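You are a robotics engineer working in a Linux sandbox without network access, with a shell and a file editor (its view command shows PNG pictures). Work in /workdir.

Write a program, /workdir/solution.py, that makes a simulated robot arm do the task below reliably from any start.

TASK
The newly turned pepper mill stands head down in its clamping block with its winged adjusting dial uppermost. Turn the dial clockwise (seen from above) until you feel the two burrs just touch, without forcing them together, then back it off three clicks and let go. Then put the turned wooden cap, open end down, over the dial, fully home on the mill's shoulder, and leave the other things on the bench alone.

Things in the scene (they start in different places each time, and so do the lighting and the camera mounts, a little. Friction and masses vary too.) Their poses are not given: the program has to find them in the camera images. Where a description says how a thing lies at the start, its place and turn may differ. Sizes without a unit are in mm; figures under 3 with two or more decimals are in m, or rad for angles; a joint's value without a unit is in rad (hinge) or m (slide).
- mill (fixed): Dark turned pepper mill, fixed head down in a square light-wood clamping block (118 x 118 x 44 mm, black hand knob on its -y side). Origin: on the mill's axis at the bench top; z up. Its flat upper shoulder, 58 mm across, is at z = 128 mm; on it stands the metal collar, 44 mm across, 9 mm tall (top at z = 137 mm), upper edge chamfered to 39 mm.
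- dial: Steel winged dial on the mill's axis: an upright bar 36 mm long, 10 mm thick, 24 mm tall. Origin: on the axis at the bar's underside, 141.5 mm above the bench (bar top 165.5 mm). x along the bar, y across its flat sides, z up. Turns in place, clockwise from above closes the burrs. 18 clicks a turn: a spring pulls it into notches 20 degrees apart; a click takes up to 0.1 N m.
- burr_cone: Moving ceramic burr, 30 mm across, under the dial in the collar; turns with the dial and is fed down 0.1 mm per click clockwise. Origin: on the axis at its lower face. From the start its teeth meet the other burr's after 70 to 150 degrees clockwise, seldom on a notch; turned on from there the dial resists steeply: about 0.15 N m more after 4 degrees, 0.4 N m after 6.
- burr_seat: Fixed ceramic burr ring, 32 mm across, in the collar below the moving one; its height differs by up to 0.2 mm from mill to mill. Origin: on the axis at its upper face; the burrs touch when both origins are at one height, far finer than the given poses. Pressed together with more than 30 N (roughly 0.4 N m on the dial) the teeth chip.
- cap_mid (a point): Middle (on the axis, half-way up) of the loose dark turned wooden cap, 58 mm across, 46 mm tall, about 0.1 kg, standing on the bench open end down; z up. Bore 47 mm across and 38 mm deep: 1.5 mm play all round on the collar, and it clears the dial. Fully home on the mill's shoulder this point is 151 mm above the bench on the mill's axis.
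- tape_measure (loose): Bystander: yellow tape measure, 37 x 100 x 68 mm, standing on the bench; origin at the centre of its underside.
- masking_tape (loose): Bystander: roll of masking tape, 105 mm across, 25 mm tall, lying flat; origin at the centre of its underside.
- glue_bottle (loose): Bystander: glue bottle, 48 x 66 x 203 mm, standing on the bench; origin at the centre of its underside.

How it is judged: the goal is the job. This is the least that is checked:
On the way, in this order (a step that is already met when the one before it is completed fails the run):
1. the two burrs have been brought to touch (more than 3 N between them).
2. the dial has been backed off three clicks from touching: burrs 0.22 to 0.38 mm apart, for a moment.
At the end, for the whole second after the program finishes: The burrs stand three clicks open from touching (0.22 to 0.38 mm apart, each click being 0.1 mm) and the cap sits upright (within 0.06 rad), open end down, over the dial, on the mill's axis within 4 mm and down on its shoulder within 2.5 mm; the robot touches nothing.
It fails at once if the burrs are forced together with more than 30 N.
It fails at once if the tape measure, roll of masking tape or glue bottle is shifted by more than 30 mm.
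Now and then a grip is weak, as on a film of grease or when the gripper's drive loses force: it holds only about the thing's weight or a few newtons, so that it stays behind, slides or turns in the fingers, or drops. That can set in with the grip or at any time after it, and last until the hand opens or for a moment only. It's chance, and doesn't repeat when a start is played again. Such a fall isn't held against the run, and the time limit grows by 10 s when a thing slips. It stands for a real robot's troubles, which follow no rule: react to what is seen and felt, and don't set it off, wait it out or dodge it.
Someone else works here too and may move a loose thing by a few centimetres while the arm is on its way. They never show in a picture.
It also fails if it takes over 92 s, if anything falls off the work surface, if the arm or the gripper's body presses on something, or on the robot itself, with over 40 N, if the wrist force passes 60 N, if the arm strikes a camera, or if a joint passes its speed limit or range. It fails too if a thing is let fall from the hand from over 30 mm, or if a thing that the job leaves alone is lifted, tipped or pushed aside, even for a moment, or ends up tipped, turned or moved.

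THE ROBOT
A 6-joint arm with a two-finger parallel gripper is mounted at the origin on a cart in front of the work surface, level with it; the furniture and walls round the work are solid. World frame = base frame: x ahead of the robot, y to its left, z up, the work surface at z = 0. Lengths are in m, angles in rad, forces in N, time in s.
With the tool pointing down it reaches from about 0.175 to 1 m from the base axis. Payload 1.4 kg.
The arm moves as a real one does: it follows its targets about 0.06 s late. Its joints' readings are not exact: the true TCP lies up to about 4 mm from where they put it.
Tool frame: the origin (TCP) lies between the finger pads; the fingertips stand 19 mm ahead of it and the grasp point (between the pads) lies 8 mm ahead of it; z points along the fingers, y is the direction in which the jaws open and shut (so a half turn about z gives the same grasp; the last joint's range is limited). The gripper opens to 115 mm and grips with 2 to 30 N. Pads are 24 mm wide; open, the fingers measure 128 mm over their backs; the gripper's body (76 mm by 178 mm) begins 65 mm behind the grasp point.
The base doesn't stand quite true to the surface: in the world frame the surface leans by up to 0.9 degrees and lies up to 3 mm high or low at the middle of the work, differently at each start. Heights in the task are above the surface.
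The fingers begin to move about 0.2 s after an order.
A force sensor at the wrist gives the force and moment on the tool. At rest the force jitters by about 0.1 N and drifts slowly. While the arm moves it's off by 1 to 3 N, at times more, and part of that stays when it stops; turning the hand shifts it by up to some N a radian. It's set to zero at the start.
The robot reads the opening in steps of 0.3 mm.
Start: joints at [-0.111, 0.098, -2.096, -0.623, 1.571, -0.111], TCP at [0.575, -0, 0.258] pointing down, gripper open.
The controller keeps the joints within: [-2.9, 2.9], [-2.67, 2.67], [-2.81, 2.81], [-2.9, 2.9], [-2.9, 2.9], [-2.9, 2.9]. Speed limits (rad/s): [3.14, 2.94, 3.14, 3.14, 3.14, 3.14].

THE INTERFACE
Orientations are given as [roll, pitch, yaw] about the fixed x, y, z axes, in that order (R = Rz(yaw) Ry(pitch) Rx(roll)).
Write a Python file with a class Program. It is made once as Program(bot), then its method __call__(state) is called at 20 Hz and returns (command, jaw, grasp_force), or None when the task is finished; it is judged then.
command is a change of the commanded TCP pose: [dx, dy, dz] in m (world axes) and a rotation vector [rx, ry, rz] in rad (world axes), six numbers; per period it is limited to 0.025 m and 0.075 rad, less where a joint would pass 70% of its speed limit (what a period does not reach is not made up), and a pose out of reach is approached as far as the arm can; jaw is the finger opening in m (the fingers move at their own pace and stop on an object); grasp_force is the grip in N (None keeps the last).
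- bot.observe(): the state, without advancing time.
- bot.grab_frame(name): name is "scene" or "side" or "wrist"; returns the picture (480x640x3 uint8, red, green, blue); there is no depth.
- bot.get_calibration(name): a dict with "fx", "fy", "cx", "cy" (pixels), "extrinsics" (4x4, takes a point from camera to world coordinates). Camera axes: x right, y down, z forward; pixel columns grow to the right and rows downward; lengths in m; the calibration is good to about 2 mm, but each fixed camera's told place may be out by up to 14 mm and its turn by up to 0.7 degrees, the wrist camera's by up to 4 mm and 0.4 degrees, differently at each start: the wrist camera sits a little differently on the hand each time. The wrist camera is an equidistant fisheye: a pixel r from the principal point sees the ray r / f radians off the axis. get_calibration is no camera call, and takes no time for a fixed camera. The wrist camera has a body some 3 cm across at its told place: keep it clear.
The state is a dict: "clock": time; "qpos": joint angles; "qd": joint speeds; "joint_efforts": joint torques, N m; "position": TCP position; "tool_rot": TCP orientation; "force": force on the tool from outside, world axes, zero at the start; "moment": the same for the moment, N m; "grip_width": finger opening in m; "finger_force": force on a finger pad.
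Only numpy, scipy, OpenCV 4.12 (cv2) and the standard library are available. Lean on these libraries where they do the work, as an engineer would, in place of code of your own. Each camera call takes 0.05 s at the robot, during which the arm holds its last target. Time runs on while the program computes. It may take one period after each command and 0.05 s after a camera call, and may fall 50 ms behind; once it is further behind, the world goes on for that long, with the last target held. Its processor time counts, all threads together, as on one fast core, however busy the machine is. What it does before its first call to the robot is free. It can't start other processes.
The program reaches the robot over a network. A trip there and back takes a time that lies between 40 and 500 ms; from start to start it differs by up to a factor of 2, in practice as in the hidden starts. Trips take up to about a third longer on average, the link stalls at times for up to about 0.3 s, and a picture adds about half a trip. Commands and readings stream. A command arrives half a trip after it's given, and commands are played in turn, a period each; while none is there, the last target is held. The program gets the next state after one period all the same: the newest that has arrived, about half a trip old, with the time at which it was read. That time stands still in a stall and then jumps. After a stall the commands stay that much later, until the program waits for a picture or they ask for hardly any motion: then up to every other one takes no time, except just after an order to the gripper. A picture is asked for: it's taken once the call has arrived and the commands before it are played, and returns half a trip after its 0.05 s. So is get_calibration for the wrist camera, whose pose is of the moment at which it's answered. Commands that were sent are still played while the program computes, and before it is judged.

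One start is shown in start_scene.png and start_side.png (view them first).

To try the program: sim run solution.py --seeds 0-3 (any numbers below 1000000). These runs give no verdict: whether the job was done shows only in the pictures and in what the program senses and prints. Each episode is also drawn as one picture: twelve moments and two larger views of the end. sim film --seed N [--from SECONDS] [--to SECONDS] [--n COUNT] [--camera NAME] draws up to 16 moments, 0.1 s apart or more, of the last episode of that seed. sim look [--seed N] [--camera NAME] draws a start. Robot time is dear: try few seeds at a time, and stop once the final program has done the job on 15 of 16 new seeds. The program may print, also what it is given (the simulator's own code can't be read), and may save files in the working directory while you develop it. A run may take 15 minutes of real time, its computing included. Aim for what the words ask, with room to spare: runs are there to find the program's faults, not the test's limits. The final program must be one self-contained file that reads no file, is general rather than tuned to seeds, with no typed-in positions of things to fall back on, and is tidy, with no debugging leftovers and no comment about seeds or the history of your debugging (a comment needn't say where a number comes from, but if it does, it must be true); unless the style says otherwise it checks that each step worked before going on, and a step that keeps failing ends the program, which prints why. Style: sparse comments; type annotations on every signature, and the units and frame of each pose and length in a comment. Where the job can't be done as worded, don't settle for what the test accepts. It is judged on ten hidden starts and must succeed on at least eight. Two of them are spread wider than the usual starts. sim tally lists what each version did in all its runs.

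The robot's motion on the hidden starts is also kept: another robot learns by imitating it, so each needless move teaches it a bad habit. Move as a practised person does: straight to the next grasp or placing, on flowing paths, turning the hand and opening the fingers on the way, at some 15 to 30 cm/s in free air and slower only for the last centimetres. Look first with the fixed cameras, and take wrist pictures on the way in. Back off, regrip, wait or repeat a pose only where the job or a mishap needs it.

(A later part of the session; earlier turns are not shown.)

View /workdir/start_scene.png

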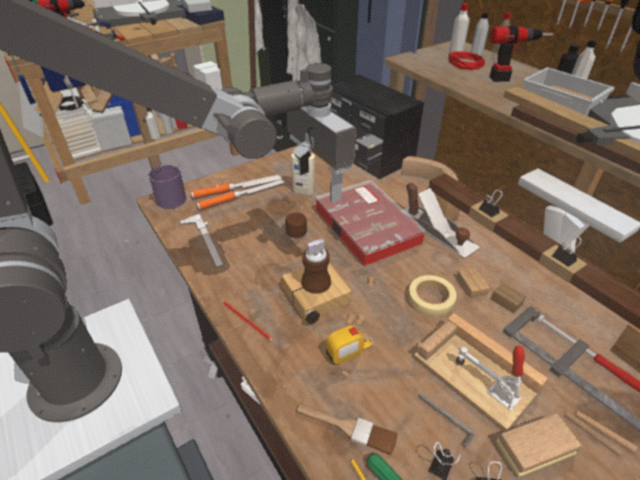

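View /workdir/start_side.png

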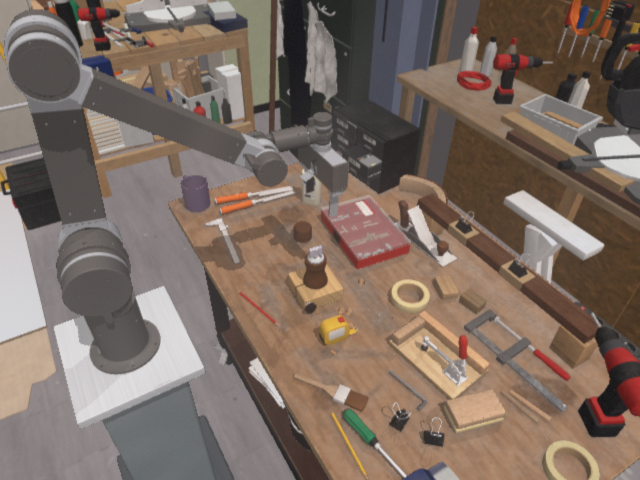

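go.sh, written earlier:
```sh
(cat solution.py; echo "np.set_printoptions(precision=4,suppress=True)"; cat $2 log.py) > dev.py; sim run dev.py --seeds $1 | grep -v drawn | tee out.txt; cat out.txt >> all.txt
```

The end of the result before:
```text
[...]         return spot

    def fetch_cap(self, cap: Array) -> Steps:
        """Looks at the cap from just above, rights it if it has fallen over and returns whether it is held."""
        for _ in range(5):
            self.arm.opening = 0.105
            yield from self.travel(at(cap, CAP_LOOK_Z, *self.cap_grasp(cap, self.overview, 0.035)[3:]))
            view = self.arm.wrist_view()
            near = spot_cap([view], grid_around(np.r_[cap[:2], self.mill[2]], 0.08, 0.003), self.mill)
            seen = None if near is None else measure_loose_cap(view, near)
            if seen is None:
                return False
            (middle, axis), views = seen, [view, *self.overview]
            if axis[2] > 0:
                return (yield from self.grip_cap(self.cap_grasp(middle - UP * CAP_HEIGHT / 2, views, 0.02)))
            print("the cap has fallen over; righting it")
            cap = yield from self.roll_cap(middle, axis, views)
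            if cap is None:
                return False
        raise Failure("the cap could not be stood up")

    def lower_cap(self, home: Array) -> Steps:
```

```bash
cd /workdir && sed -n 1,340p solution.py
```

```bash
cd /workdir && sed -n 340,700p solution.py
```

```bash
cd /workdir && sed -n 700,970p solution.py; cat go.sh; sim tally | tail -30
```

```text
"""Sets a pepper mill's burrs three clicks open from touching, then puts its cap on."""
from __future__ import annotations

from collections.abc import Callable, Generator
from itertools import product
from typing import Any

import cv2
import numpy as np
from scipy.interpolate import BSpline
from scipy.ndimage import gaussian_filter1d, map_coordinates
from scipy.optimize import least_squares
from scipy.spatial.transform import Rotation

Array = np.ndarray
Command = tuple[Array, float, float]  # pose change (m, rad; world), opening (m), grip (N)
Steps = Generator[Command, None, Any]


class Failure(Exception):
    """A step that cannot be completed."""


# ---------------------------------------------------------------- geometry

def rings(*profile: tuple[float, float], count: int = 48) -> Array:
    """Vertices of a turned shape from (radius, z) pairs; m, the shape's own frame."""
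    a = np.linspace(0, 2 * np.pi, count, endpoint=False)
    return np.vstack([np.c_[r * np.cos(a), r * np.sin(a), np.full(count, z)] for r, z in profile])


def box(*spans: tuple[float, ...]) -> Array:
    """Corners of a box from its x, y and z spans; m, the shape's own frame."""
    return np.array(list(product(*spans)))


def grid(xs: tuple[float, float], ys: tuple[float, float], step: float) -> Array:
    """Points at z = 0 over the given spans; m, world."""
    x, y = np.meshgrid(np.arange(*xs, step), np.arange(*ys, step))
    return np.c_[x.ravel(), y.ravel(), np.zeros(x.size)]


def grid_around(place: Array, reach: float, step: float) -> Array:
    """Points on a level square about a place; m, world."""
    return grid((-reach, reach), (-reach, reach), step) + place


def nearest(angle: float, to: float, period: float) -> float:
    """The angle, shifted by whole periods to lie closest to another."""
    return to + (angle - to + period / 2) % period - period / 2


def tool_rotation(pose: Array) -> Rotation:
    """Tool to world for poses [x, y, z (m), yaw, pitch (rad)], world frame; pitch 0 points down."""
    return Rotation.from_euler("yz", pose[..., [4, 3]]) * Rotation.from_euler("x", np.pi)


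def at(place: Array, height: float, yaw: float, pitch: float = 0.0) -> Array:
    """The pose with the TCP a height (m) above a place (m, world)."""
    return np.array([place[0], place[1], place[2] + height, yaw, pitch])


UP = np.array([0.0, 0.0, 1.0])
SEARCH_AREA = ((0.30, 0.82), (-0.35, 0.45))  # m, world x and y: the bench in front of the arm

# Shapes and heights in m, from the thing's axis at the bench top, z up.
SHOULDER_Z, BAR_TOP_Z, BAR_WIDTH = 0.128, 0.1655, 0.010
COLLAR = rings((0.022, SHOULDER_Z), (0.022, 0.1345), (0.0195, 0.137))
BAR = box((-0.018, 0.018), (-0.005, 0.005), (0.1415, BAR_TOP_Z))
MILL = rings((0.036, 0.044), (0.034, SHOULDER_Z), (0.02, BAR_TOP_Z), count=12)
CAP_WIDTH, CAP_HEIGHT = 0.058, 0.046
CAP = rings((0.0285, 0.002), (0.0285, 0.041), (0.0255, CAP_HEIGHT))  # as its outline shows

# The hand in m, tool frame.
BODY_RIM = np.array([(0.022, y, -0.0774) for y in np.linspace(-0.11, 0.08, 14)])  # bounds the wrist picture
HAND_BOXES = np.array([[(-0.038, -0.089, -0.25), (0.038, 0.089, -0.057)],  # body
                       [(0.03, -0.043, -0.155), (0.086, -0.003, -0.11)],  # camera
                       [(-0.014, -0.05, -0.057), (0.014, 0.05, 0.019)]])  # fingers, open for the cap
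HAND_UNDERSIDE = np.vstack([box((-0.014, 0.0, 0.014), (-0.052, -0.046, -0.04, 0.04, 0.046, 0.052), (0.016,)),
                            box((-0.04, 0.04), np.linspace(-0.09, 0.09, 7), (-0.057, -0.08))])
WRIST_HEIGHT, WRIST_LENGTH, WRIST_RADIUS = 0.193, 0.17, 0.05  # the link from the hand back to the forearm


def pads(opening: float) -> list[Array]:
    """The two black finger pads; m, tool frame."""
    face = opening / 2 - 0.0001
    return [box((-0.0109, 0.0109), (s * face, s * (face + 0.0031)), (-0.0293, 0.0176)) for s in (-1, 1)]


def fingers(opening: float) -> list[Array]:
    """Generous hulls of the two fingers and their carriages; m, tool frame."""
    face = opening / 2 - 0.001
    finger = np.vstack([box((-0.013, 0.014), (face, face + 0.008), (0.02,)),
                        box((-0.015, 0.018), (face, face + 0.02), (-0.06,))])
    carriage = box((-0.015, 0.018), (face, face + 0.04), (-0.075, -0.058))
    return [part * [1, side, 1] for part in (finger, carriage) for side in (-1, 1)]


# ---------------------------------------------------------------- seeing

def ramp(value: Array, zero: float, one: float) -> Array:
    return np.clip((value - zero) / (one - zero), 0, 1)


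def sample(channel: Array, pixels: Array) -> Array:
    return map_coordinates(channel, np.moveaxis(pixels[..., ::-1], -1, 0), order=1, mode="constant")


class View:
    """A picture with its camera model and, once classified, maps of the materials in it."""

    def __init__(self, image: Array, lens: dict[str, Any], pose: Array, fisheye: bool = False) -> None:
        self.rgb = cv2.GaussianBlur(image.astype(np.float32), (0, 0), 0.7)
        self.focal = np.array([lens["fx"], lens["fy"]])  # pixels
        self.centre = np.array([lens["cx"], lens["cy"]])  # pixels
        self.pose = pose  # 4x4, camera to world, m
        self.fisheye = fisheye
        self.clear = np.ones(image.shape[:2], np.float32)  # 0 where the hand hides the scene

    def project(self, points: Array) -> Array:
        """Pixels of points given in m, world."""
        q = (points - self.pose[:3, 3]) @ self.pose[:3, :3]
        r = np.hypot(q[..., 0], q[..., 1]) + 1e-9
        scale = np.arctan2(r, q[..., 2]) / r if self.fisheye else 1 / q[..., 2]
        return q[..., :2] * scale[..., None] * self.focal + self.centre

    def read(self, channel: Array, points: Array) -> Array:
        """The channel's values at points given in m, world."""
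        return sample(channel, self.project(points))

    def blank(self, channel: Array, vertices: Array) -> Array:
        """The channel, zeroed within the outline of vertices given in m, world."""
        hull = cv2.convexHull(self.project(vertices).round().astype(np.int32))
        return cv2.fillConvexPoly(channel.copy(), hull, 0.0)

    def classify(self) -> View:
        """Colour ratios are taken relative to the bench, so that light and shadow matter little."""
        red, green, blue = cv2.split(cv2.log(self.rgb + 4))
        bench = self.project(grid(*SEARCH_AREA, 0.015))
        bench = bench[sample(self.clear, bench) > 0.5]
        rg, gb = red - green, green - blue
        rg0, gb0, green0 = (float(np.median(sample(c, bench))) for c in (rg, gb, green))
        redder, yellower, lighter = rg - rg0, gb - gb0, green - green0
        vivid = ramp(redder, 0.45, 0.6)
        self.tone = redder * (1 - vivid)
        self.wood = (ramp(redder, 0.03, 0.12) * (1 - vivid) * ramp(yellower, -0.2, -0.1)
                     * ramp(lighter, -0.15, -0.4) * self.clear)
        self.steel = ramp((rg + gb) / (rg0 + gb0), 0.6, 0.35) * ramp(lighter, -1.3, -0.9) * self.clear
        self.drab = ramp(rg / rg0, 0.6, 0.4) * self.clear
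        self.pale = ramp(yellower - redder, 0.03, 0.15) * self.clear
        pink = ramp(redder - yellower, 0.15, 0.25) * (1 - self.wood)
        self.clutter = np.maximum.reduce([self.pale, vivid, pink]) * self.clear
        return self


def hand_view(image: Array, lens: dict[str, Any], tool: Array, mount: Array, opening: float,
              mask_fingers: bool = True) -> View:
    """A wrist picture; tool (to world) and mount (camera to tool) are 4x4 in m."""
    view = View(image, lens, tool @ mount, fisheye=True)
    for finger in fingers(opening) if mask_fingers else []:
        view.clear = view.blank(view.clear, finger @ tool[:3, :3].T + tool[:3, 3])
    rim = view.project(BODY_RIM @ tool[:3, :3].T + tool[:3, 3])
    below = np.vstack([rim, [[rim[-1, 0], len(image)], [rim[0, 0], len(image)]]])
    cv2.fillPoly(view.clear, [below.astype(np.int32)], 0.0)
    return view.classify()


def contour(view: View, vertices: Array, count: int = 60) -> tuple[Array, Array]:
    """Points spread evenly on a convex shape's outline, as vertex weights, and their outward normals."""
    pixels = view.project(vertices)
    start = cv2.convexHull(pixels.astype(np.float32), returnPoints=False).ravel()
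    end = np.roll(start, -1)
    run = np.r_[0, np.cumsum(np.linalg.norm(pixels[end] - pixels[start], axis=1))]
    place = np.interp((np.arange(count) + 0.5) / count * run[-1], run, np.arange(len(run)))
    side, share = place.astype(int), place % 1
    weights = np.zeros((count, len(vertices)))
    weights[np.arange(count), start[side]] = 1 - share
    weights[np.arange(count), end[side]] = share
    along = pixels[end[side]] - pixels[start[side]]
    return weights, np.c_[along[:, 1], -along[:, 0]] / np.linalg.norm(along, axis=1, keepdims=True)


def fit_outline(view: View, channel: Array, parts: Callable[[Array], list[Array]], guess: Array,
                spread: Array, reaches: tuple[int, ...]) -> tuple[Array, float]:
    """Fits the joint outline of convex parts (m, world) to where the channel falls off outward.

    Edges are sought within each reach (pixels) in turn. Returns the parameters and the share
    of the visible outline that lies on an edge."""
    params = guess
    for reach in reaches:
        shapes = parts(params)
        traced = [contour(view, shape) for shape in shapes]
        normals = np.vstack([n for _, n in traced])

        def outline(p: Array) -> Array:
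            return view.project(np.vstack([w @ shape for (w, _), shape in zip(traced, parts(p))]))

        pixels = outline(params)
        shown = sample(view.clear, pixels + 2 * normals) * sample(view.clear, pixels - 2 * normals) > 0.9
        for shape in shapes:
            hull = cv2.convexHull(view.project(shape).astype(np.float32))
            shown &= [cv2.pointPolygonTest(hull, tuple(p), True) < -0.5 for p in pixels + 2 * normals]
        offsets = np.arange(-reach - 1, reach + 1.01, 0.25)
        rays = pixels[:, None] + offsets[:, None] * normals[:, None]
        fall = -gaussian_filter1d(sample(channel, rays), 2.5, axis=1, order=1, mode="nearest")
        fall = (fall * sample(view.clear, rays))[:, 4:-4]
        best = fall.argmax(1)
        edges = pixels + offsets[4:-4][best, None] * normals
        keep = shown & (best > 0) & (best < fall.shape[1] - 1) & (fall.max(1) > 0.2)

        def misfit(p: Array) -> Array:
            """The prior is spread over many small terms, which the robust loss leaves in force."""
            return np.r_[((outline(p) - edges) * normals).sum(1)[keep], np.tile((p - guess) / spread / 10, 100)]

        result = least_squares(misfit, params, loss="cauchy", f_scale=max(0.7, reach / 5),
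                               x_scale=spread, max_nfev=12, ftol=1e-4)
        params = result.x
    on_edge = np.abs(result.fun[:keep.sum()]) < 1.2
    return params, float(on_edge.sum() / max(shown.sum(), len(shown) / 3))


def correct_mount(image: Array, lens: dict[str, Any], mount: Array, opening: float) -> Array:
    """The wrist camera's pose (4x4, m, tool frame), shifted so that the pads lie where they are seen."""
    view = View(image, lens, mount, fisheye=True)
    shift, quality = fit_outline(view, -view.rgb[..., 2], lambda p: [pad - p for pad in pads(opening)],
                                 np.zeros(3), np.full(3, 0.004), (16, 8, 3))
    corrected = mount.copy()
    if quality > 0.6:
        corrected[:3, 3] += shift
    return corrected


def spot_mill(views: list[View]) -> Array | None:
    """The mill's rough foot point (m, world): a dark body with a steel top, standing in a pale block."""
    places = grid(*SEARCH_AREA, 0.007)
    body = rings((0.012, 0.055), (0.012, 0.08), (0.012, 0.1), count=3)
    top = rings((0.012, 0.137), (0.003, 0.155), count=3)
    block = rings((0.05, 0.044), count=8)
    found = []
    for view in views:
        wood, steel, pale = (view.read(channel, places[:, None] + points).mean(1) for channel, points
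                             in ((view.wood, body), (view.steel, top), (view.pale, block)))
        score = wood * steel * (0.3 + pale)
        near = (np.linalg.norm(places - places[score.argmax()], axis=1) < 0.025) & (score > 0.6 * score.max())
        if score.max() > 0.1:
            found.append((score.max(), np.average(places[near], axis=0, weights=score[near])))
    if not found:
        return None
    surest = max(found, key=lambda f: f[0])[1]
    return np.mean([p for _, p in found if np.linalg.norm(p - surest) < 0.05], axis=0)


def spot_bottles(view: View, mill: Array) -> list[Array]:
    """Rough foot points (m, world) of whatever looks like the glue bottle: a broad, drab column."""
    places = grid(*SEARCH_AREA, 0.008)
    places = places[np.linalg.norm(places - mill, axis=1) > 0.13]
    drab = view.blank(view.drab, MILL + mill)
    inside = view.project(places[:, None] + rings((0.016, 0.005), (0.016, 0.04), (0.016, 0.08), count=6))
    toward = (view.pose[:3, 3] - places) * [1, 1, 0]
    toward /= np.linalg.norm(toward, axis=1, keepdims=True)
    outside = box((0.03, 0.04, 0.05), (0.0,)).tolist() + box((0.0,), (-0.04, -0.03, 0.03, 0.04)).tolist()
    outside = places[:, None] + np.array(outside) @ np.stack([toward, np.cross(UP, toward)], axis=1)
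    score = (sample(drab, inside).sum(1) / np.maximum(sample(view.clear, inside).sum(1), 14)
             - 0.5 * view.read(drab, outside).mean(1))
    found = []
    while score.max() > (0.8 if found else 0.6):
        found.append(places[score.argmax()])
        score[np.linalg.norm(places - found[-1], axis=1) < 0.1] = 0.0
    return found


def measure_dial(view: View, near: Array) -> tuple[Array, float] | None:
    """The mill's foot point (m, world) and the bar's yaw (rad, world, within a half turn)."""
    places = grid_around(near, 0.044, 0.002)
    inside, outside = rings((0.018, 0.135), count=12), rings((0.0255, SHOULDER_Z), count=12)
    score = (view.read(view.steel, places[:, None] + inside).mean(1)
             * view.read(view.wood, places[:, None] + outside).mean(1))
    if score.max() < 0.25:
        return None
    steel = view.rgb[..., 2] - 0.7 * view.rgb[..., 0]
    foot, _ = fit_outline(view, steel, lambda p: [COLLAR + p], places[score.argmax()],
                          np.array([0.01, 0.01, 0.004]), (6, 3))

    if view.read(view.clear, rings((0.012, BAR_TOP_Z), count=12) + foot).mean() < 0.55:
        return None

    turns = Rotation.from_euler("z", np.arange(-90, 90, 2.0)[:, None], degrees=True)
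    along = np.r_[np.linspace(-0.017, -0.008, 7), np.linspace(0.008, 0.017, 7)]

    def flanks(channel: Array, half_width: float) -> Array:
        points = box(along, (-half_width, half_width), (BAR_TOP_Z,))
        return view.read(channel, np.einsum("aij,pj->api", turns.as_matrix(), points) + foot)

    # The bar's top is an even steel strip with a step in brightness along both sides.
    light = np.log(view.rgb[..., 2] + 10)
    step = np.minimum(np.abs(flanks(light, 0.0037) - flanks(light, 0.006)), 0.25).mean(1)
    face = np.hstack([flanks(light, 0.003), flanks(light, 0.001)])
    blotch = np.minimum(np.abs(face - np.median(face, axis=1, keepdims=True)), 0.25).mean(1)
    metal = (flanks(view.steel, 0.0035) + 1 - flanks(view.clear, 0.0035)).mean(1)
    yaw = turns.as_rotvec()[(step - blotch + 0.5 * metal).argmax(), 2]

    def parts(p: Array) -> list[Array]:
        return [COLLAR + p[:3], Rotation.from_rotvec(p[3] * UP).apply(BAR) + p[:3]]

    pose, quality = fit_outline(view, steel, parts, np.r_[foot, yaw],
                                np.array([0.005, 0.005, 0.004, 0.03]), (4, 2))
    return (pose[:3], float(pose[3])) if quality > 0.6 else None


def spot_cap(views: list[View], places: Array, mill: Array, least: float = 0.35) -> Array | None:
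    """Among the places (m, world), the one where the cap is seen, if any."""
    places = places[np.linalg.norm(places - mill, axis=1) > 0.07]
    if len(places) == 0:
        return None
    inside = rings((0.021, CAP_HEIGHT), (0.01, CAP_HEIGHT), (0.02, 0.015), count=5)
    outside = rings((0.052, CAP_HEIGHT / 2), count=10)
    score, seen = np.zeros(len(places)), np.zeros(len(places))
    for view in views:
        clear = view.blank(view.clear, MILL + mill)
        wood = view.wood * clear
        borders, _ = cv2.findContours((wood > 0.4).astype(np.uint8), cv2.RETR_EXTERNAL, cv2.CHAIN_APPROX_SIMPLE)
        bore = cv2.erode(cv2.drawContours(np.zeros_like(wood), borders, -1, 1.0, cv2.FILLED), np.ones((5, 5)))
        wood = np.maximum(wood, bore * clear)  # an upturned cap shows only as a ring
        pixels = view.project(places[:, None] + inside)
        score += sample(wood, pixels).mean(1) - 0.7 * view.read(wood, places[:, None] + outside).mean(1)
        seen += sample(clear, pixels).mean(1)
    score /= seen + 0.3
    return places[score.argmax()] if score.max() > least else None


def covers_dial(view: View, mill: Array) -> bool:
    """Whether dark wood is seen in place of the dial of the mill at that foot point (m, world)."""
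    return view.read(view.wood, rings((0.008, BAR_TOP_Z), (0.015, 0.15), count=8) + mill).mean() > 0.7


def cap_channel(view: View) -> Array:
    """High on the cap, with its dark grooves filled in."""
    tone = 200 * np.clip(view.tone, -0.03, 0.25)
    return cv2.GaussianBlur(cv2.morphologyEx(tone, cv2.MORPH_CLOSE, np.ones((7, 7))), (0, 0), 0.7)
```

```text


def measure_cap(view: View, near: Array) -> tuple[Array, float]:
    """The centre of an upright cap's rim (m, world) and the quality of the fit.

    From steeply above, the dark grooves hide the rim, so the outline's lower end is left free."""
    lower_end = np.outer(CAP[:, 2] < 0.01, UP)
    params, quality = fit_outline(view, cap_channel(view), lambda p: [CAP + p[:3] + p[3] * lower_end],
                                  np.r_[near, 0.002], np.array([0.01, 0.01, 0.002, 0.003]), (10, 5, 3))
    return params[:3], quality


def measure_loose_cap(view: View, near: Array) -> tuple[Array, Array] | None:
    """The cap's middle (m, world) and the direction from its open to its closed end, however it lies."""
    rim, quality = measure_cap(view, near)
    open_up = view.read(view.wood, rings((0.006, CAP_HEIGHT), (0.013, CAP_HEIGHT), count=8) + rim).mean() < 0.4
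    standing = (rim + UP * CAP_HEIGHT / 2, -UP if open_up else UP)
    if quality > 0.8:
        return standing

    def lying(p: Array, points: Array) -> Array:
        return Rotation.from_euler("yz", [np.pi / 2, p[3]]).apply(points - UP * CAP_HEIGHT / 2) + p[:3]

    channel = cap_channel(view)
    pose, share = np.r_[near + UP * CAP_WIDTH / 2, 0.0], 0.0
    for azimuth in np.arange(10) * np.pi / 5:
        fit = fit_outline(view, channel, lambda p: [lying(p, CAP)], np.r_[pose[:2], near[2] + CAP_WIDTH / 2, azimuth],
                          np.array([0.01, 0.01, 0.002, 0.4]), (14, 7, 3))
        pose, share = max((pose, share), fit, key=lambda f: f[1])
    if share < max(quality + 0.05, 0.6):
        return standing if quality > 0.5 else None

    def groove_tone(heading: float) -> float:
        """Two dark grooves run round the cap nearer its open end."""
        bands = [lying(np.r_[pose[:3], heading], rings((CAP_WIDTH / 2, z))) for z in np.arange(0.007, 0.019, 0.0005)]
        return min(view.read(view.tone, band[band[:, 2] > pose[2] + 0.022]).mean() for band in bands)

    closed_end = min(pose[3], pose[3] + np.pi, key=groove_tone)
    return pose[:3], np.array([np.cos(closed_end), np.sin(closed_end), 0.0])


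def measure_held_cap(view: View, tool: Array, pitch: float) -> tuple[Array, float]:
    """The held cap's rim centre (m, tool frame) and the hand pitch (rad) that sets it upright.

    The cap is taken to be upright at the present pitch unless it is clearly seen to have turned."""
    def held(p: Array, points: Array) -> Array:
        return Rotation.from_euler("xy", [np.pi, p[2]]).apply(points - UP * CAP_HEIGHT / 2) + [p[0], 0, p[1]]

    def parts(p: Array) -> list[Array]:
        return [held(p, CAP) @ tool[:3, :3].T + tool[:3, 3]]

    channel = cap_channel(view)
    middle = CAP_GRASP_Z - CAP_HEIGHT / 2
    best = expected = np.array([middle * np.sin(pitch), middle * np.cos(pitch), pitch])
    best_quality = 0.45
    for slip in product((0, -0.4, 0.4), (0, -0.012, 0.012), (0, 0.012, 0.024)):
        params, quality = fit_outline(view, channel, parts, expected + np.roll(slip, -1),
                                      np.array([0.01, 0.01, 0.1]), (14, 6, 3))
        if quality > best_quality:
            best, best_quality = params, quality
        if best_quality > 0.65:
            break
    if abs(best[2] - pitch) < 0.1:
        best[2] = pitch
    return held(best, np.zeros(3)), float(best[2])


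# ---------------------------------------------------------------- moving

PERIOD = 0.05  # s
SPEED, ACCELERATION = 0.27, 0.8  # m/s, m/s^2
YAW_SPEED, PITCH_SPEED = 1.42, 0.55  # rad/s
WRIST_RANGE = 2.86  # rad, kept to by the last joint


def plan(poses: list[Array], creep: float, taper: float) -> Array:
    """One pose per period along a rounded path.

    The speed falls off as taper (1/s) times the distance left, down to creep (m/s)."""
    degree = min(2, len(poses) - 1)
    knots = np.r_[[0] * degree, np.linspace(0, 1, len(poses) - degree + 1), [1] * degree]
    path = BSpline(knots, np.array(poses), degree)(np.linspace(0, 1, 300))
    change = np.diff(path, axis=0) * [1, 1, 1, SPEED / YAW_SPEED, SPEED / PITCH_SPEED]
    length = np.linalg.norm(change, axis=1) + 1e-9
    run = np.r_[0, np.cumsum(length)]
    bend = np.linalg.norm(np.diff(change / length[:, None], axis=0), axis=1) / length[1:] + 1e-6
    limit = np.minimum(np.r_[0, np.sqrt(1.5 * ACCELERATION / bend), 0],
                       np.clip(taper * (run[-1] - run - 0.004), creep, SPEED))
    pace = np.sqrt((limit ** 2 + 2 * ACCELERATION * np.abs(run[:, None] - run)).min(1))
    times = np.r_[0, np.cumsum(2 * length / (pace[1:] + pace[:-1]))]
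    ticks = np.linspace(0, times[-1], int(np.ceil(times[-1] / PERIOD)) + 1)[1:]
    return np.column_stack([np.interp(ticks, times, column) for column in path.T])


class Arm:
    """The robot: its commanded pose, its latest state and its cameras."""

    def __init__(self, bot: Any) -> None:
        self.bot = bot
        self.state = bot.observe()
        self.pose = np.r_[self.state["position"], self.yaw, 0.0]  # as commanded; see tool_rotation
        self.opening = 0.115  # m, as commanded
        self.grip = 10.0  # N, as commanded
        self.rest_force = np.zeros(3)  # N, world
        self.lens = bot.get_calibration("wrist")
        self.mount = np.linalg.inv(self.tool) @ self.lens["extrinsics"]  # 4x4, camera to tool, m
        self.mount_corrected = False

    @property
    def tool(self) -> Array:
        """4x4, tool to world as read; m."""
        frame = np.eye(4)
        frame[:3, :3] = Rotation.from_euler("xyz", self.state["tool_rot"]).as_matrix()
        frame[:3, 3] = self.state["position"]
        return frame

    @property
    def yaw(self) -> float:
        """The hand's yaw as read (rad, world), counted on past a half turn as the last joint's is."""
        joints = self.state["qpos"]
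        return nearest(self.state["tool_rot"][2], joints[0] - joints[5], 2 * np.pi)

    @property
    def width(self) -> float:
        """The finger opening as read; m."""
        return self.state["grip_width"]

    @property
    def force(self) -> Array:
        """The contact force on the hand; N, world."""
        return self.state["force"] - self.rest_force

    def middle_yaw(self, place: Array) -> float:
        """The yaw (rad, world) that centres the last joint with the TCP over a place (m, world)."""
        here = self.state["position"]
        offset = np.hypot(*here[:2]) * np.sin(np.arctan2(here[1], here[0]) - self.state["qpos"][0])
        return float(np.arctan2(place[1], place[0]) - np.arcsin(offset / np.hypot(*place[:2])))

    def give(self) -> Array:
        """This period's shift (m, world) that eases the contact force; the arm is softest sideways."""
        excess = self.force - np.clip(self.force, -2.5, 2.5)
        return np.clip(excess * [5e-6, 1.2e-5, 5e-6], -2e-4, 2e-4)

    def step(self, pose: Array) -> Command:
        turn = (tool_rotation(pose) * tool_rotation(self.pose).inv()).as_rotvec()
        change = np.r_[pose[:3] - self.pose[:3], turn]
        self.pose = pose.copy()
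        return change, self.opening, self.grip

    def wait(self, done: Callable[[], bool], seconds: float) -> Steps:
        """Holds the pose; returns whether the condition came about in time."""
        for _ in range(round(seconds / PERIOD)):
            yield self.step(self.pose)
            if done():
                return True
        return False

    def move(self, *poses: Array, creep: float = SPEED, taper: float = 6.0,
             stop: Callable[[], bool] = lambda: False) -> Steps:
        """Returns whether the path was finished without the stop condition arising."""
        for pose in plan([self.pose, *poses], creep, taper):
            if stop():
                return False
            yield self.step(pose)
        return True

    def grasp(self, width: float, grip: float) -> Steps:
        """Closes on a thing of that width (m), again if the grip (N) is weak; returns whether it holds."""
        for _ in range(3):
            self.opening, self.grip = 0.0, grip
            firm = yield from self.wait(lambda: self.state["finger_force"] > 0.7 * grip, 1.2)
            if abs(self.width - width) > 0.006:
                return False
            if firm:
                return True
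            print("the grip is weak; gripping again")
            yield from self.open(width + 0.02, width + 0.014)
        return False

    def open(self, opening: float, enough: float) -> Steps:
        """Orders an opening and waits until the fingers have passed a smaller one; m."""
        self.opening = opening
        if self.width < enough and not (yield from self.wait(lambda: self.width >= enough, 2.5)):
            raise Failure("the fingers do not open")

    def fixed_views(self) -> list[View]:
        lenses = {name: self.bot.get_calibration(name) for name in ("scene", "side")}
        return [View(self.bot.grab_frame(name), lens, lens["extrinsics"]).classify()
                for name, lens in lenses.items()]

    def wrist_view(self, mask_fingers: bool = True) -> View:
        image = self.bot.grab_frame("wrist")
        self.state = self.bot.observe()
        if np.linalg.norm(self.state["position"] - self.pose[:3]) > 0.02:  # the controller fell short
            self.pose[:4] = *self.state["position"], self.yaw
        if not self.mount_corrected:
            self.mount = correct_mount(image, self.lens, self.mount, self.width)
            self.mount_corrected = True
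        return hand_view(image, self.lens, self.tool, self.mount, self.width, mask_fingers)

    def zero_force(self) -> None:
        self.rest_force = self.state["force"].copy()


# ---------------------------------------------------------------- the dial

CLICK = 20.0  # degrees
QUICK_TURN, LONGEST_TURN = 56.0, 175.0  # degrees: sure to be free, and sure to be too far
QUICK_RATE, FEEL_RATE, BACK_RATE = 20.0, 8.0, 30.0  # degrees/s
FEEL_GRIP, BACK_GRIP = 9.0, 12.0  # N; the light grip is levered open before the burrs can chip
SUSPECT_TORQUE, TOUCH_TORQUE = 0.105, 0.115  # N m above the clicks' own
WIND_UP = 8.0  # degrees per N m by which the pads give
PAD_LEVER = 0.022  # m of opening per rad by which the bar lies askew in the fingers


class Dial:
    """Turns the dial by feel. Angles are in degrees, clockwise from where it was first gripped."""

    def __init__(self, arm: Arm) -> None:
        self.arm = arm
        self.first_yaw = arm.pose[3]  # rad, world
        self.bar_width = BAR_WIDTH  # m, as the fingers read it
        self.angles: list[float] = []
        self.torques: list[float] = []  # N m, resisting a clockwise turn
        self.residuals: list[float] = []  # N m, beyond what the clicks explain
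        self.extras: list[float] = []  # N m, the same without the sensor's drift
        self.clock = -1.0  # s, of the last reading noted
        self.regrips = 0

    @property
    def target(self) -> float:
        return float(np.degrees(self.first_yaw - self.arm.pose[3]))

    @property
    def hand(self) -> float:
        return float(np.degrees(self.first_yaw - self.arm.yaw))

    @property
    def lag(self) -> float:
        """How far the dial trails the hand, judged by how far it has levered the fingers open."""
        return float(np.degrees(max(self.arm.width - self.bar_width, 0.0) / PAD_LEVER))

    def turn(self, angle: float) -> Command:
        return self.arm.step(self.arm.pose + np.r_[self.arm.give(), -np.radians(angle), 0.0])

    def grasp(self) -> Steps:
        if not (yield from self.arm.grasp(BAR_WIDTH, FEEL_GRIP)):
            raise Failure("the dial cannot be gripped")

    def regrip(self, angle: float, half_turn: bool = False) -> Steps:
        """Lets go and takes the dial afresh at that angle, from its other side if asked."""
        self.regrips += 1
        if self.regrips > 5:
            raise Failure("the dial keeps slipping")
        print(f"regripping the dial at {angle:.0f} degrees")
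        yield from self.arm.open(*((0.06, 0.05) if half_turn else (0.032, 0.028)))
        self.first_yaw += np.pi * half_turn
        yield from self.arm.move(at(self.arm.pose, 0.0, self.first_yaw - np.radians(angle)))
        yield from self.grasp()

    def note(self) -> None:
        """Records a new reading and sets it against earlier clicks at the same phase."""
        if self.arm.state["clock"] == self.clock:
            return
        self.clock = self.arm.state["clock"]
        angle, torque = self.hand - self.lag, float(self.arm.state["moment"][2])
        angles = np.array(self.angles)
        residual = drift = 0.0
        if angle > 2 * CLICK:
            earlier = (angles > 1.0) & (angles < angle - CLICK / 2)
            weights = np.exp(-0.5 * (nearest(angles[earlier], angle, CLICK) - angle) ** 2) + 1e-9
            residual = torque - np.average(np.array(self.torques)[earlier], weights=weights)
            lately = np.array(self.residuals)[(angles > angle - 28.0) & (angles < angle - 8.0)]
            drift = np.median(np.r_[lately, 0.0])  # the sensor's zero shifts as the hand turns
        self.angles.append(angle)
        self.torques.append(torque)
        self.residuals.append(residual)
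        self.extras.append(residual - drift)

    def settle(self) -> Steps:
        """Lets the readings catch up with the turn already ordered."""
        for _ in range(30):
            if abs(self.target - self.hand) < 0.3:
                return
            yield self.turn(0.0)
            self.note()

    def find_touch(self) -> Steps:
        """Turns clockwise until the burrs are felt; returns the angle at which they meet."""
        rate = 0.0
        while self.hand < LONGEST_TURN:
            self.note()
            self.bar_width = min(self.bar_width, self.arm.width)
            suspect = self.hand > QUICK_TURN and np.mean(self.extras[-3:]) > SUSPECT_TORQUE
            at_limit = self.arm.pose[3] < self.arm.state["qpos"][0] - WRIST_RANGE
            if suspect or self.lag > 4.0 or at_limit:
                yield from self.settle()
                extra, torque = np.mean(self.extras[-3:]), np.mean(self.torques[-3:])
                if self.hand > QUICK_TURN and (extra > TOUCH_TORQUE or (self.lag > 2.5 and torque > 0.21)):
                    pressed = 4.0 * (max(extra, TOUCH_TORQUE) / 0.14) ** 0.4
                    return self.hand - self.lag - WIND_UP * (torque - np.median(self.torques)) - pressed
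                if self.lag > 3.0 or at_limit:
                    yield from self.regrip(self.hand - self.lag, at_limit)
            rate = min(rate + 5.0, QUICK_RATE if self.target < QUICK_TURN else FEEL_RATE)
            room = 0.45 * rate - (self.target - self.hand)  # never run far ahead of stale readings
            yield self.turn(np.clip(room, 0.0, rate * PERIOD))
        raise Failure("the burrs were never felt to touch")

    def notch(self, touch: float) -> float:
        """The angle of a notch: the dial is drawn on just before one and held back just after."""
        angles, torques = np.array(self.angles), np.array(self.torques)
        free = (angles > 1.0) & (angles < touch - 2.0)
        phases = np.arange(0.0, CLICK, 0.25)
        past = nearest(angles[free] - phases[:, None], 0.0, CLICK)
        return float(phases[np.corrcoef(torques[free], past * np.exp(-past ** 2 / 18))[0, 1:].argmax()])

    def back_off(self, goal: float) -> Steps:
        """Turns anticlockwise to the goal and checks that the dial came along."""
        while True:
            start, rate = self.target, 0.0
            while self.target > goal + 0.01:
                if start - self.hand > 10.0:
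                    self.arm.grip = BACK_GRIP
                    if self.lag > 5.0:
                        break
                rate = min(rate + 10.0, BACK_RATE, 4.0 + 6.0 * (self.target - goal))
                yield self.turn(-min(rate * PERIOD, self.target - goal))
            yield from self.settle()
            if self.lag < 2.0 and abs(self.hand - goal) < 1.0:
                return
            yield from self.regrip(self.hand + self.lag)

    def set(self) -> Steps:
        yield from self.grasp()
        self.bar_width = self.arm.width
        touch = yield from self.find_touch()
        goal = nearest(self.notch(touch), touch - 3 * CLICK, CLICK)
        print(f"burrs touch at {touch:.1f} degrees; backing off {touch - goal:.1f} to the notch at {goal:.1f}")
        yield from self.back_off(goal)


# ---------------------------------------------------------------- the job

# TCP heights in m above the bench.
DIAL_LOOK_Z, DIAL_GRASP_Z, TRAVEL_Z, CARRY_Z = 0.215, 0.167, 0.23, 0.235
CAP_LOOK_Z, CAP_GRASP_Z = 0.095, 0.034
CAP_GRIP = 12.0  # N
LEAN = np.radians(35)  # the most hand pitch that keeps the wrist well off the bench


class Program:
    def __init__(self, bot: Any) -> None:
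        self.arm = Arm(bot)
        self.mill = np.zeros(3)  # m, world: on its axis at the bench top
        self.bottles: list[Array] = []  # m, world: foot points of tall things to keep clear of
        self.overview: list[View] = []
        self.cap_start = np.zeros(3)  # m, world: where the cap first stood, so clear bench
        self.steps = self.run()

    def __call__(self, state: dict[str, Any]) -> Command | None:
        self.arm.state = state
```

```text
        self.arm.state = state
        return next(self.steps, None)

    def run(self) -> Steps:
        try:
            fixed = self.arm.fixed_views()
            self.overview = [self.arm.wrist_view()]
            self.mill = spot_mill(fixed)
            if self.mill is None:
                raise Failure("the mill is not to be seen")
            seen = measure_dial(self.overview[0], self.mill)
            self.mill = seen[0] if seen else self.mill
            cap = spot_cap(fixed + self.overview, grid(*SEARCH_AREA, 0.009), self.mill)
            self.cap_start = self.mill if cap is None else cap
            self.bottles = spot_bottles(self.overview[0], self.mill)
            yield from self.reach_dial(seen[1] if seen else None)
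            yield from Dial(self.arm).set()
            yield from self.arm.open(0.105, 0.025)
            yield from self.put_cap_on(cap)
            print("done: dial set and cap home")
        except Failure as failure:
            print(f"giving up: {failure}")

    def dial_yaw(self, bar: float) -> float:
        """The hand yaw (rad, world) for a bar yaw that leaves the wrist room to turn clockwise."""
        return nearest(bar, self.arm.middle_yaw(self.mill) + WRIST_RANGE - np.pi / 2, np.pi)

    def reach_dial(self, bar: float | None) -> Steps:
        """Brings the fingers down astride the dial; bar is its yaw (rad, world), if already seen."""
        arm = self.arm
        yaw = arm.pose[3] if bar is None else self.dial_yaw(bar)
        arm.opening = 0.075
        for extra in (0.0, 0.4, -0.4):
            yield from arm.move(at(self.mill, DIAL_LOOK_Z, np.clip(yaw + extra, -2.5, 2.5) if extra else yaw))
            view = arm.wrist_view()
            closer = measure_dial(view, self.mill)
            if closer:
                break
        else:
            raise Failure("the dial is not to be seen")
        self.overview.append(view)
        self.mill = closer[0]
        yaw = nearest(closer[1], yaw, np.pi)
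        if not -0.45 < yaw - arm.middle_yaw(self.mill) < WRIST_RANGE + 0.02 or bar is None:
            yaw = self.dial_yaw(closer[1])
        arm.zero_force()
        arm.opening = 0.03
        way = [at(self.mill, height, yaw) for height in (BAR_TOP_Z + 0.038, BAR_TOP_Z + 0.018, DIAL_GRASP_Z)]
        if not (yield from arm.move(*way, creep=0.04, stop=lambda: arm.force[2] > 12.0)):
            raise Failure("the fingers struck the mill")

    def clearance(self, poses: Array) -> Array:
        """The hand's gap (m) from the mill and the bottle at each pose."""
        heights = np.linspace(0.02, 0.18, 9)
        columns = [(self.mill, heights[:-1], 0.033)]
        columns += [(foot, heights, np.where(heights < 0.15, 0.038, 0.028)) for foot in self.bottles]
        turns = tool_rotation(poses).as_matrix()
        back = np.cross(np.cross(UP, poses[:, :3]), turns[:, :, 2])
        back *= WRIST_LENGTH / np.linalg.norm(back, axis=1, keepdims=True)
        wrist = (poses[:, :3] - WRIST_HEIGHT * turns[:, :, 2])[:, None] + np.linspace(0, 1, 4)[:, None] * back[:, None]
        gaps = []
        for foot, levels, radii in columns:
            axis = foot + np.outer(levels, UP)
            points = ((axis - poses[:, None, :3]) @ turns)[:, :, None]
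            outside = points - np.clip(points, HAND_BOXES[:, 0], HAND_BOXES[:, 1])
            gaps.append((np.linalg.norm(outside, axis=3).min(2) - radii).min(1))
            to_wrist = np.linalg.norm(axis[:, None] - wrist[:, None], axis=3).min(2) - radii - WRIST_RADIUS
            gaps.append(np.where(poses[:, 4] == 0, np.inf, to_wrist.min(1)))  # upright, it passes overhead
        return np.min(gaps, axis=0)

    def crowding(self, poses: Array, views: list[View], margin: float) -> Array:
        """A cost per pose for clutter under the hand and for less than the margin (m) around it."""
        spots = np.einsum("aij,pj->api", tool_rotation(poses).as_matrix(), HAND_UNDERSIDE) + poses[:, None, :3]
        clutter = sum(view.read(view.clutter, spots) for view in views)
        clutter /= sum(view.read(view.clear * (1 - view.wood), spots) for view in views) + 0.3
        hits = (clutter * (spots[..., 2] < self.mill[2] + 0.06)).sum(1)
        return np.maximum(hits - 1.0, 0.0) + 8 * np.maximum(1 - self.clearance(poses) / margin, 0.0)

    def turning_cost(self, place: Array, yaws: Array, reserve: float) -> Array:
        """A cost for turning to each yaw (rad, world) at a place (m, world); reserve is of wrist range (rad)."""
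        here = self.arm.pose
        turns = yaws - here[3]
        cost = np.where(np.abs(yaws - self.arm.middle_yaw(place)) < WRIST_RANGE - reserve, np.abs(turns), np.inf)
        if here[2] < place[2] + 0.15:  # already down among things, so the turn itself must be clear
            sweep = np.radians(np.arange(-320, 321, 8))
            blocked = sweep[self.clearance(here + np.outer(sweep, [0, 0, 0, 1, 0])) < 0.005]
            cost += 50 * ((turns >= blocked[blocked > 0].min(initial=np.inf))
                          | (turns <= blocked[blocked < 0].max(initial=-np.inf)))
        return cost

    def cap_grasp(self, cap: Array, views: list[View], margin: float) -> Array:
        """The grasp pose for the cap (m, world) that takes least turning and leaves the hand a margin (m)."""
        yaws = self.arm.pose[3] + np.radians(np.arange(-320, 321, 8))
        poses = np.array([at(cap, CAP_GRASP_Z, yaw, pitch) for yaw, pitch in product(yaws, (0.0, -0.3, 0.3))])
        cost = self.turning_cost(cap, poses[:, 3], 0.1) + 5 * np.abs(poses[:, 4]) + self.crowding(poses, views, margin)
        return poses[cost.argmin()]

    def travel(self, goal: Array) -> Steps:
        """Moves to a pose, over the top of everything unless it is close by."""
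        here = self.arm.pose
        if np.linalg.norm(goal[:2] - here[:2]) < 0.04 and abs(goal[3] - here[3]) < 0.3:
            yield from self.arm.move(goal)
            return
        top = self.mill[2] + TRAVEL_Z
        yield from self.arm.move(np.r_[here[:2], max(top, here[2]), here[3:]], np.r_[goal[:2], top, goal[3:]], goal)

    def search_cap(self, view: View) -> Steps:
        """Returns where the cap now is (m, world), rising for a wider look if the hand hides it."""
        arm = self.arm
        places = grid(*SEARCH_AREA, 0.007) + UP * self.mill[2]
        cap = spot_cap([view], places, self.mill, 0.65)
        if cap is None:
            arm.opening = 0.115
            vantage = at(self.cap_start, 0.3, arm.middle_yaw(self.cap_start)) - [0.06, 0, 0, 0, 0]
            yield from arm.move(np.r_[arm.pose[:2], vantage[2], arm.pose[3:]], vantage)
            view = arm.wrist_view()
            cap = spot_cap([view], places, self.mill, 0.6)
        if cap is None:
            cap = spot_cap([view, *arm.fixed_views()], places, self.mill)
        if cap is None:
            raise Failure("the cap is not to be seen")
        return cap

    def holding(self) -> bool:
        return abs(self.arm.width - CAP_WIDTH) < 0.006

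    def grip_cap(self, grasp: Array) -> Steps:
        """Comes down around the cap to the grasp pose; returns whether it is held."""
        arm = self.arm
        arm.zero_force()
        arm.opening = 0.082
        way = [at(grasp, height, *grasp[3:]) for height in (0.048, 0.03, 0.0)]
        if not (yield from arm.move(*way, creep=0.05, stop=lambda: arm.force[2] > 8.0)):
            print("a finger struck something")
            return False
        return (yield from arm.grasp(CAP_WIDTH, CAP_GRIP))

    def roll_cap(self, middle: Array, axis: Array, views: list[View]) -> Steps:
        """Tips a fallen cap onto its next face toward upright, or first moves it to where there is room.

        middle is in m and axis points to the closed end, world. Returns its new place (m, world),
        or None if it was lost."""
        arm = self.arm

        def holding_pose(point: Array, yaw: float, pitch: float) -> Array:
            pose = at(point, 0.0, yaw, pitch)
            pose[:3] -= tool_rotation(pose).apply(UP * 0.01)
            return pose

        headings = np.arange(24) * np.pi / 12 if axis[2] else [np.arctan2(axis[1], axis[0])]
        ways = ((0.0, LEAN), (np.pi, -LEAN), (0.0, 0.0), (np.pi, 0.0))
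        grasps = np.array([holding_pose(middle, nearest(heading + reverse, arm.middle_yaw(middle), 2 * np.pi), pitch)
                           for heading, (reverse, pitch) in product(headings, ways)])
        cost = 0.2 * self.turning_cost(middle, grasps[:, 3], 0.4) + self.crowding(grasps, views, 0.025)
        grasp = grasps[(cost + 3.0 * (grasps[:, 4] == 0)).argmin()]

        tilt = 2 * abs(grasp[4]) + (0.0 if axis[2] else np.pi / 2)  # of its axis from the vertical
        height = (CAP_HEIGHT * abs(np.cos(tilt)) + CAP_WIDTH * abs(np.sin(tilt))) / 2
        spots = grid_around(np.r_[self.cap_start[:2], self.mill[2]], 0.1, 0.02)
        cost = 10 * np.linalg.norm(spots - self.cap_start, axis=1)
        for pitch in (LEAN, -LEAN):
            poses = np.array([holding_pose(s + UP * CAP_WIDTH / 2, arm.middle_yaw(s), pitch) for s in spots])
            cost += self.crowding(poses, views, 0.04)
        spot = spots[cost.argmin()]
        down = holding_pose(spot + UP * height, arm.middle_yaw(spot), -grasp[4])

        if abs(grasp[3] - arm.pose[3]) > 0.3:
            yield from self.travel(at(middle, 0.085, *grasp[3:]))
        if (yield from self.grip_cap(grasp)):
            nearby = np.linalg.norm(down[:2] - grasp[:2]) < 0.05 and abs(down[3] - grasp[3]) < 0.3
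            top = self.mill[2] + (0.08 if nearby else TRAVEL_Z + 0.02)
            yield from arm.move(np.r_[grasp[:2], top, grasp[3:]], np.r_[down[:2], top, down[3:]],
                                at(down, 0.015, *down[3:]), stop=lambda: not self.holding())
        if not self.holding():
            return None
        arm.zero_force()
        yield from arm.move(at(down, -0.002, *down[3:]), creep=0.02, taper=2.5, stop=lambda: arm.force[2] > 4.0)
        yield from arm.open(0.105, 0.07)
        yield from arm.move(at(arm.pose, 0.04, *arm.pose[3:]), at(spot, CAP_LOOK_Z, arm.pose[3]))
        return spot

    def fetch_cap(self, cap: Array) -> Steps:
        """Looks at the cap from just above, rights it if it has fallen over and returns whether it is held."""
        for _ in range(5):
            self.arm.opening = 0.105
            yield from self.travel(at(cap, CAP_LOOK_Z, *self.cap_grasp(cap, self.overview, 0.035)[3:]))
            view = self.arm.wrist_view()
            near = spot_cap([view], grid_around(np.r_[cap[:2], self.mill[2]], 0.08, 0.003), self.mill)
            seen = None if near is None else measure_loose_cap(view, near)
            if seen is None:
                return False
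            (middle, axis), views = seen, [view, *self.overview]
            if axis[2] > 0:
                return (yield from self.grip_cap(self.cap_grasp(middle - UP * CAP_HEIGHT / 2, views, 0.02)))
            print("the cap has fallen over; righting it")
            cap = yield from self.roll_cap(middle, axis, views)
            if cap is None:
                return False
        raise Failure("the cap could not be stood up")

    def lower_cap(self, home: Array) -> Steps:
        """Lowers the cap, giving way sideways; returns whether it bears at the TCP pose expected of home."""
        arm = self.arm
        arm.zero_force()
        way = [at(home, height, *home[3:]) for height in (0.056, 0.036, -0.008)]
        shift = np.zeros(5)
        for pose in plan([arm.pose, *way], 0.01, 2.2):
            if arm.force[2] > (3.5 if pose[2] < home[2] + 0.01 else 8.0) or not self.holding():
                break
            shift[:2] += 2 * arm.give()[:2]
            yield arm.step(pose + shift)
        for _ in range(40):
            height, bearing = arm.state["position"][2] - home[2], arm.force[2] > 3.5
            if not self.holding() or height < -0.005 or (bearing and height < 0.004):
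                return self.holding()
            yield arm.step(arm.pose + np.r_[2 * arm.give()[:2], -0.0004 * (arm.force[2] < 6.0), 0.0, 0.0])
        return False

    def place_cap(self) -> Steps:
        """Carries the gripped cap over the dial and seats it; returns whether it was felt to go home."""
        arm = self.arm
        middle = arm.middle_yaw(self.mill)
        yaw = middle + np.clip(arm.pose[3] - middle, 0.1 - WRIST_RANGE, WRIST_RANGE - 0.1)
        above = at(self.mill, CARRY_Z, yaw, arm.pose[4])
        lift = np.r_[arm.pose[:2], above[2], arm.pose[3:]]
        yield from arm.move(lift, above, stop=lambda: not self.holding())
        for _ in range(3):
            view = arm.wrist_view(mask_fingers=False) if self.holding() else None
            if not self.holding():
                print("the cap slipped from the fingers")
                yield from arm.wait(lambda: False, 0.3)
                return False
            rim, pitch = measure_held_cap(view, arm.tool, arm.pose[4])
            home = at(self.mill, SHOULDER_Z, arm.pose[3], pitch)
            home[:3] -= tool_rotation(home).apply(rim)
            if arm.pose[2] < home[2] + 0.004:  # it had slid in the fingers and is already down
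                return True
            if arm.pose[2] < home[2] + 0.056:
                yield from arm.move(at(arm.pose, home[2] + 0.065 - arm.pose[2], *arm.pose[3:]))
            if (yield from self.lower_cap(home)):
                return True
        return False

    def put_cap_on(self, cap: Array | None) -> Steps:
        arm = self.arm
        seat = self.mill + UP * SHOULDER_Z
        for _ in range(5):
            gripped = False
            if cap is not None and np.linalg.norm(cap - seat) < 0.04:
                gripped = yield from self.grip_cap(at(cap, CAP_GRASP_Z, arm.pose[3]))
            elif cap is not None:
                gripped = yield from self.fetch_cap(cap)
            felt_home = gripped and (yield from self.place_cap())
            yield from arm.open(0.09, 0.066)
            rise = np.clip(self.mill[2] + TRAVEL_Z - arm.pose[2], 0.0, 0.05)
            yield from arm.move(at(arm.pose, rise, arm.pose[3]))
            view = arm.wrist_view()
            cap, quality = measure_cap(view, seat)
            if not covers_dial(view, self.mill):
                print("the cap is not on the mill; looking for it")
                cap = yield from self.search_cap(view)
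            elif quality > 0.45 and cap[2] - seat[2] < (0.007 if felt_home else 0.004):
                return
            else:
                print("the cap is not fully home; taking it again")
        raise Failure("the cap could not be put on")
(cat solution.py; echo "np.set_printoptions(precision=4,suppress=True)"; cat $2 log.py) > dev.py; sim run dev.py --seeds $1 | grep -v drawn | tee out.txt; cat out.txt >> all.txt
versions 1-1: 16 runs
version 2, dev.py: 2 runs, on seeds 2-3; peak wrist force 35 N, highest fall 0 mm, largest shift of a thing to be left alone 1 mm
version 3, dev.py: 2 runs, on seeds 4-5; peak wrist force 24 N, highest fall 0 mm, largest shift of a thing to be left alone 1 mm
version 4, dev.py: 2 runs, on seeds 2-3; peak wrist force 15 N, highest fall 0 mm, largest shift of a thing to be left alone 1 mm
version 5, dev.py: 4 runs, on seeds 4-7; peak wrist force 26 N, highest fall 0 mm, largest shift of a thing to be left alone 1 mm
version 6, dev.py: 2 runs, on seeds 6-7; peak wrist force 15 N, highest fall 0 mm, largest shift of a thing to be left alone 1 mm
version 7, dev.py: 8 runs, on seeds 20-27; peak wrist force 24 N, highest fall 81 mm, largest shift of a thing to be left alone 286 mm
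version 8, dev.py: 8 runs, on seeds 22-23,30-35; peak wrist force 28 N, highest fall 0 mm, largest shift of a thing to be left alone 1 mm
version 9, dev.py: 4 runs, on seeds 35-38; peak wrist force 25 N, highest fall 117 mm, largest shift of a thing to be left alone 1 mm
version 10, dev.py: 2 runs, on seeds 36-37; peak wrist force 32 N, highest fall 111 mm, largest shift of a thing to be left alone 1 mm
version 11, dev.py: 3 runs, on seeds 37-39; peak wrist force 23 N, highest fall 109 mm, largest shift of a thing to be left alone 1 mm
version 12, dev.py: 4 runs, on seeds 37-40; peak wrist force 27 N, highest fall 109 mm, largest shift of a thing to be left alone 1 mm
version 13, dev.py: 2 runs, on seeds 41-42; peak wrist force 19 N, highest fall 0 mm, largest shift of a thing to be left alone 1 mm
The program as it stands hasn't run.
```

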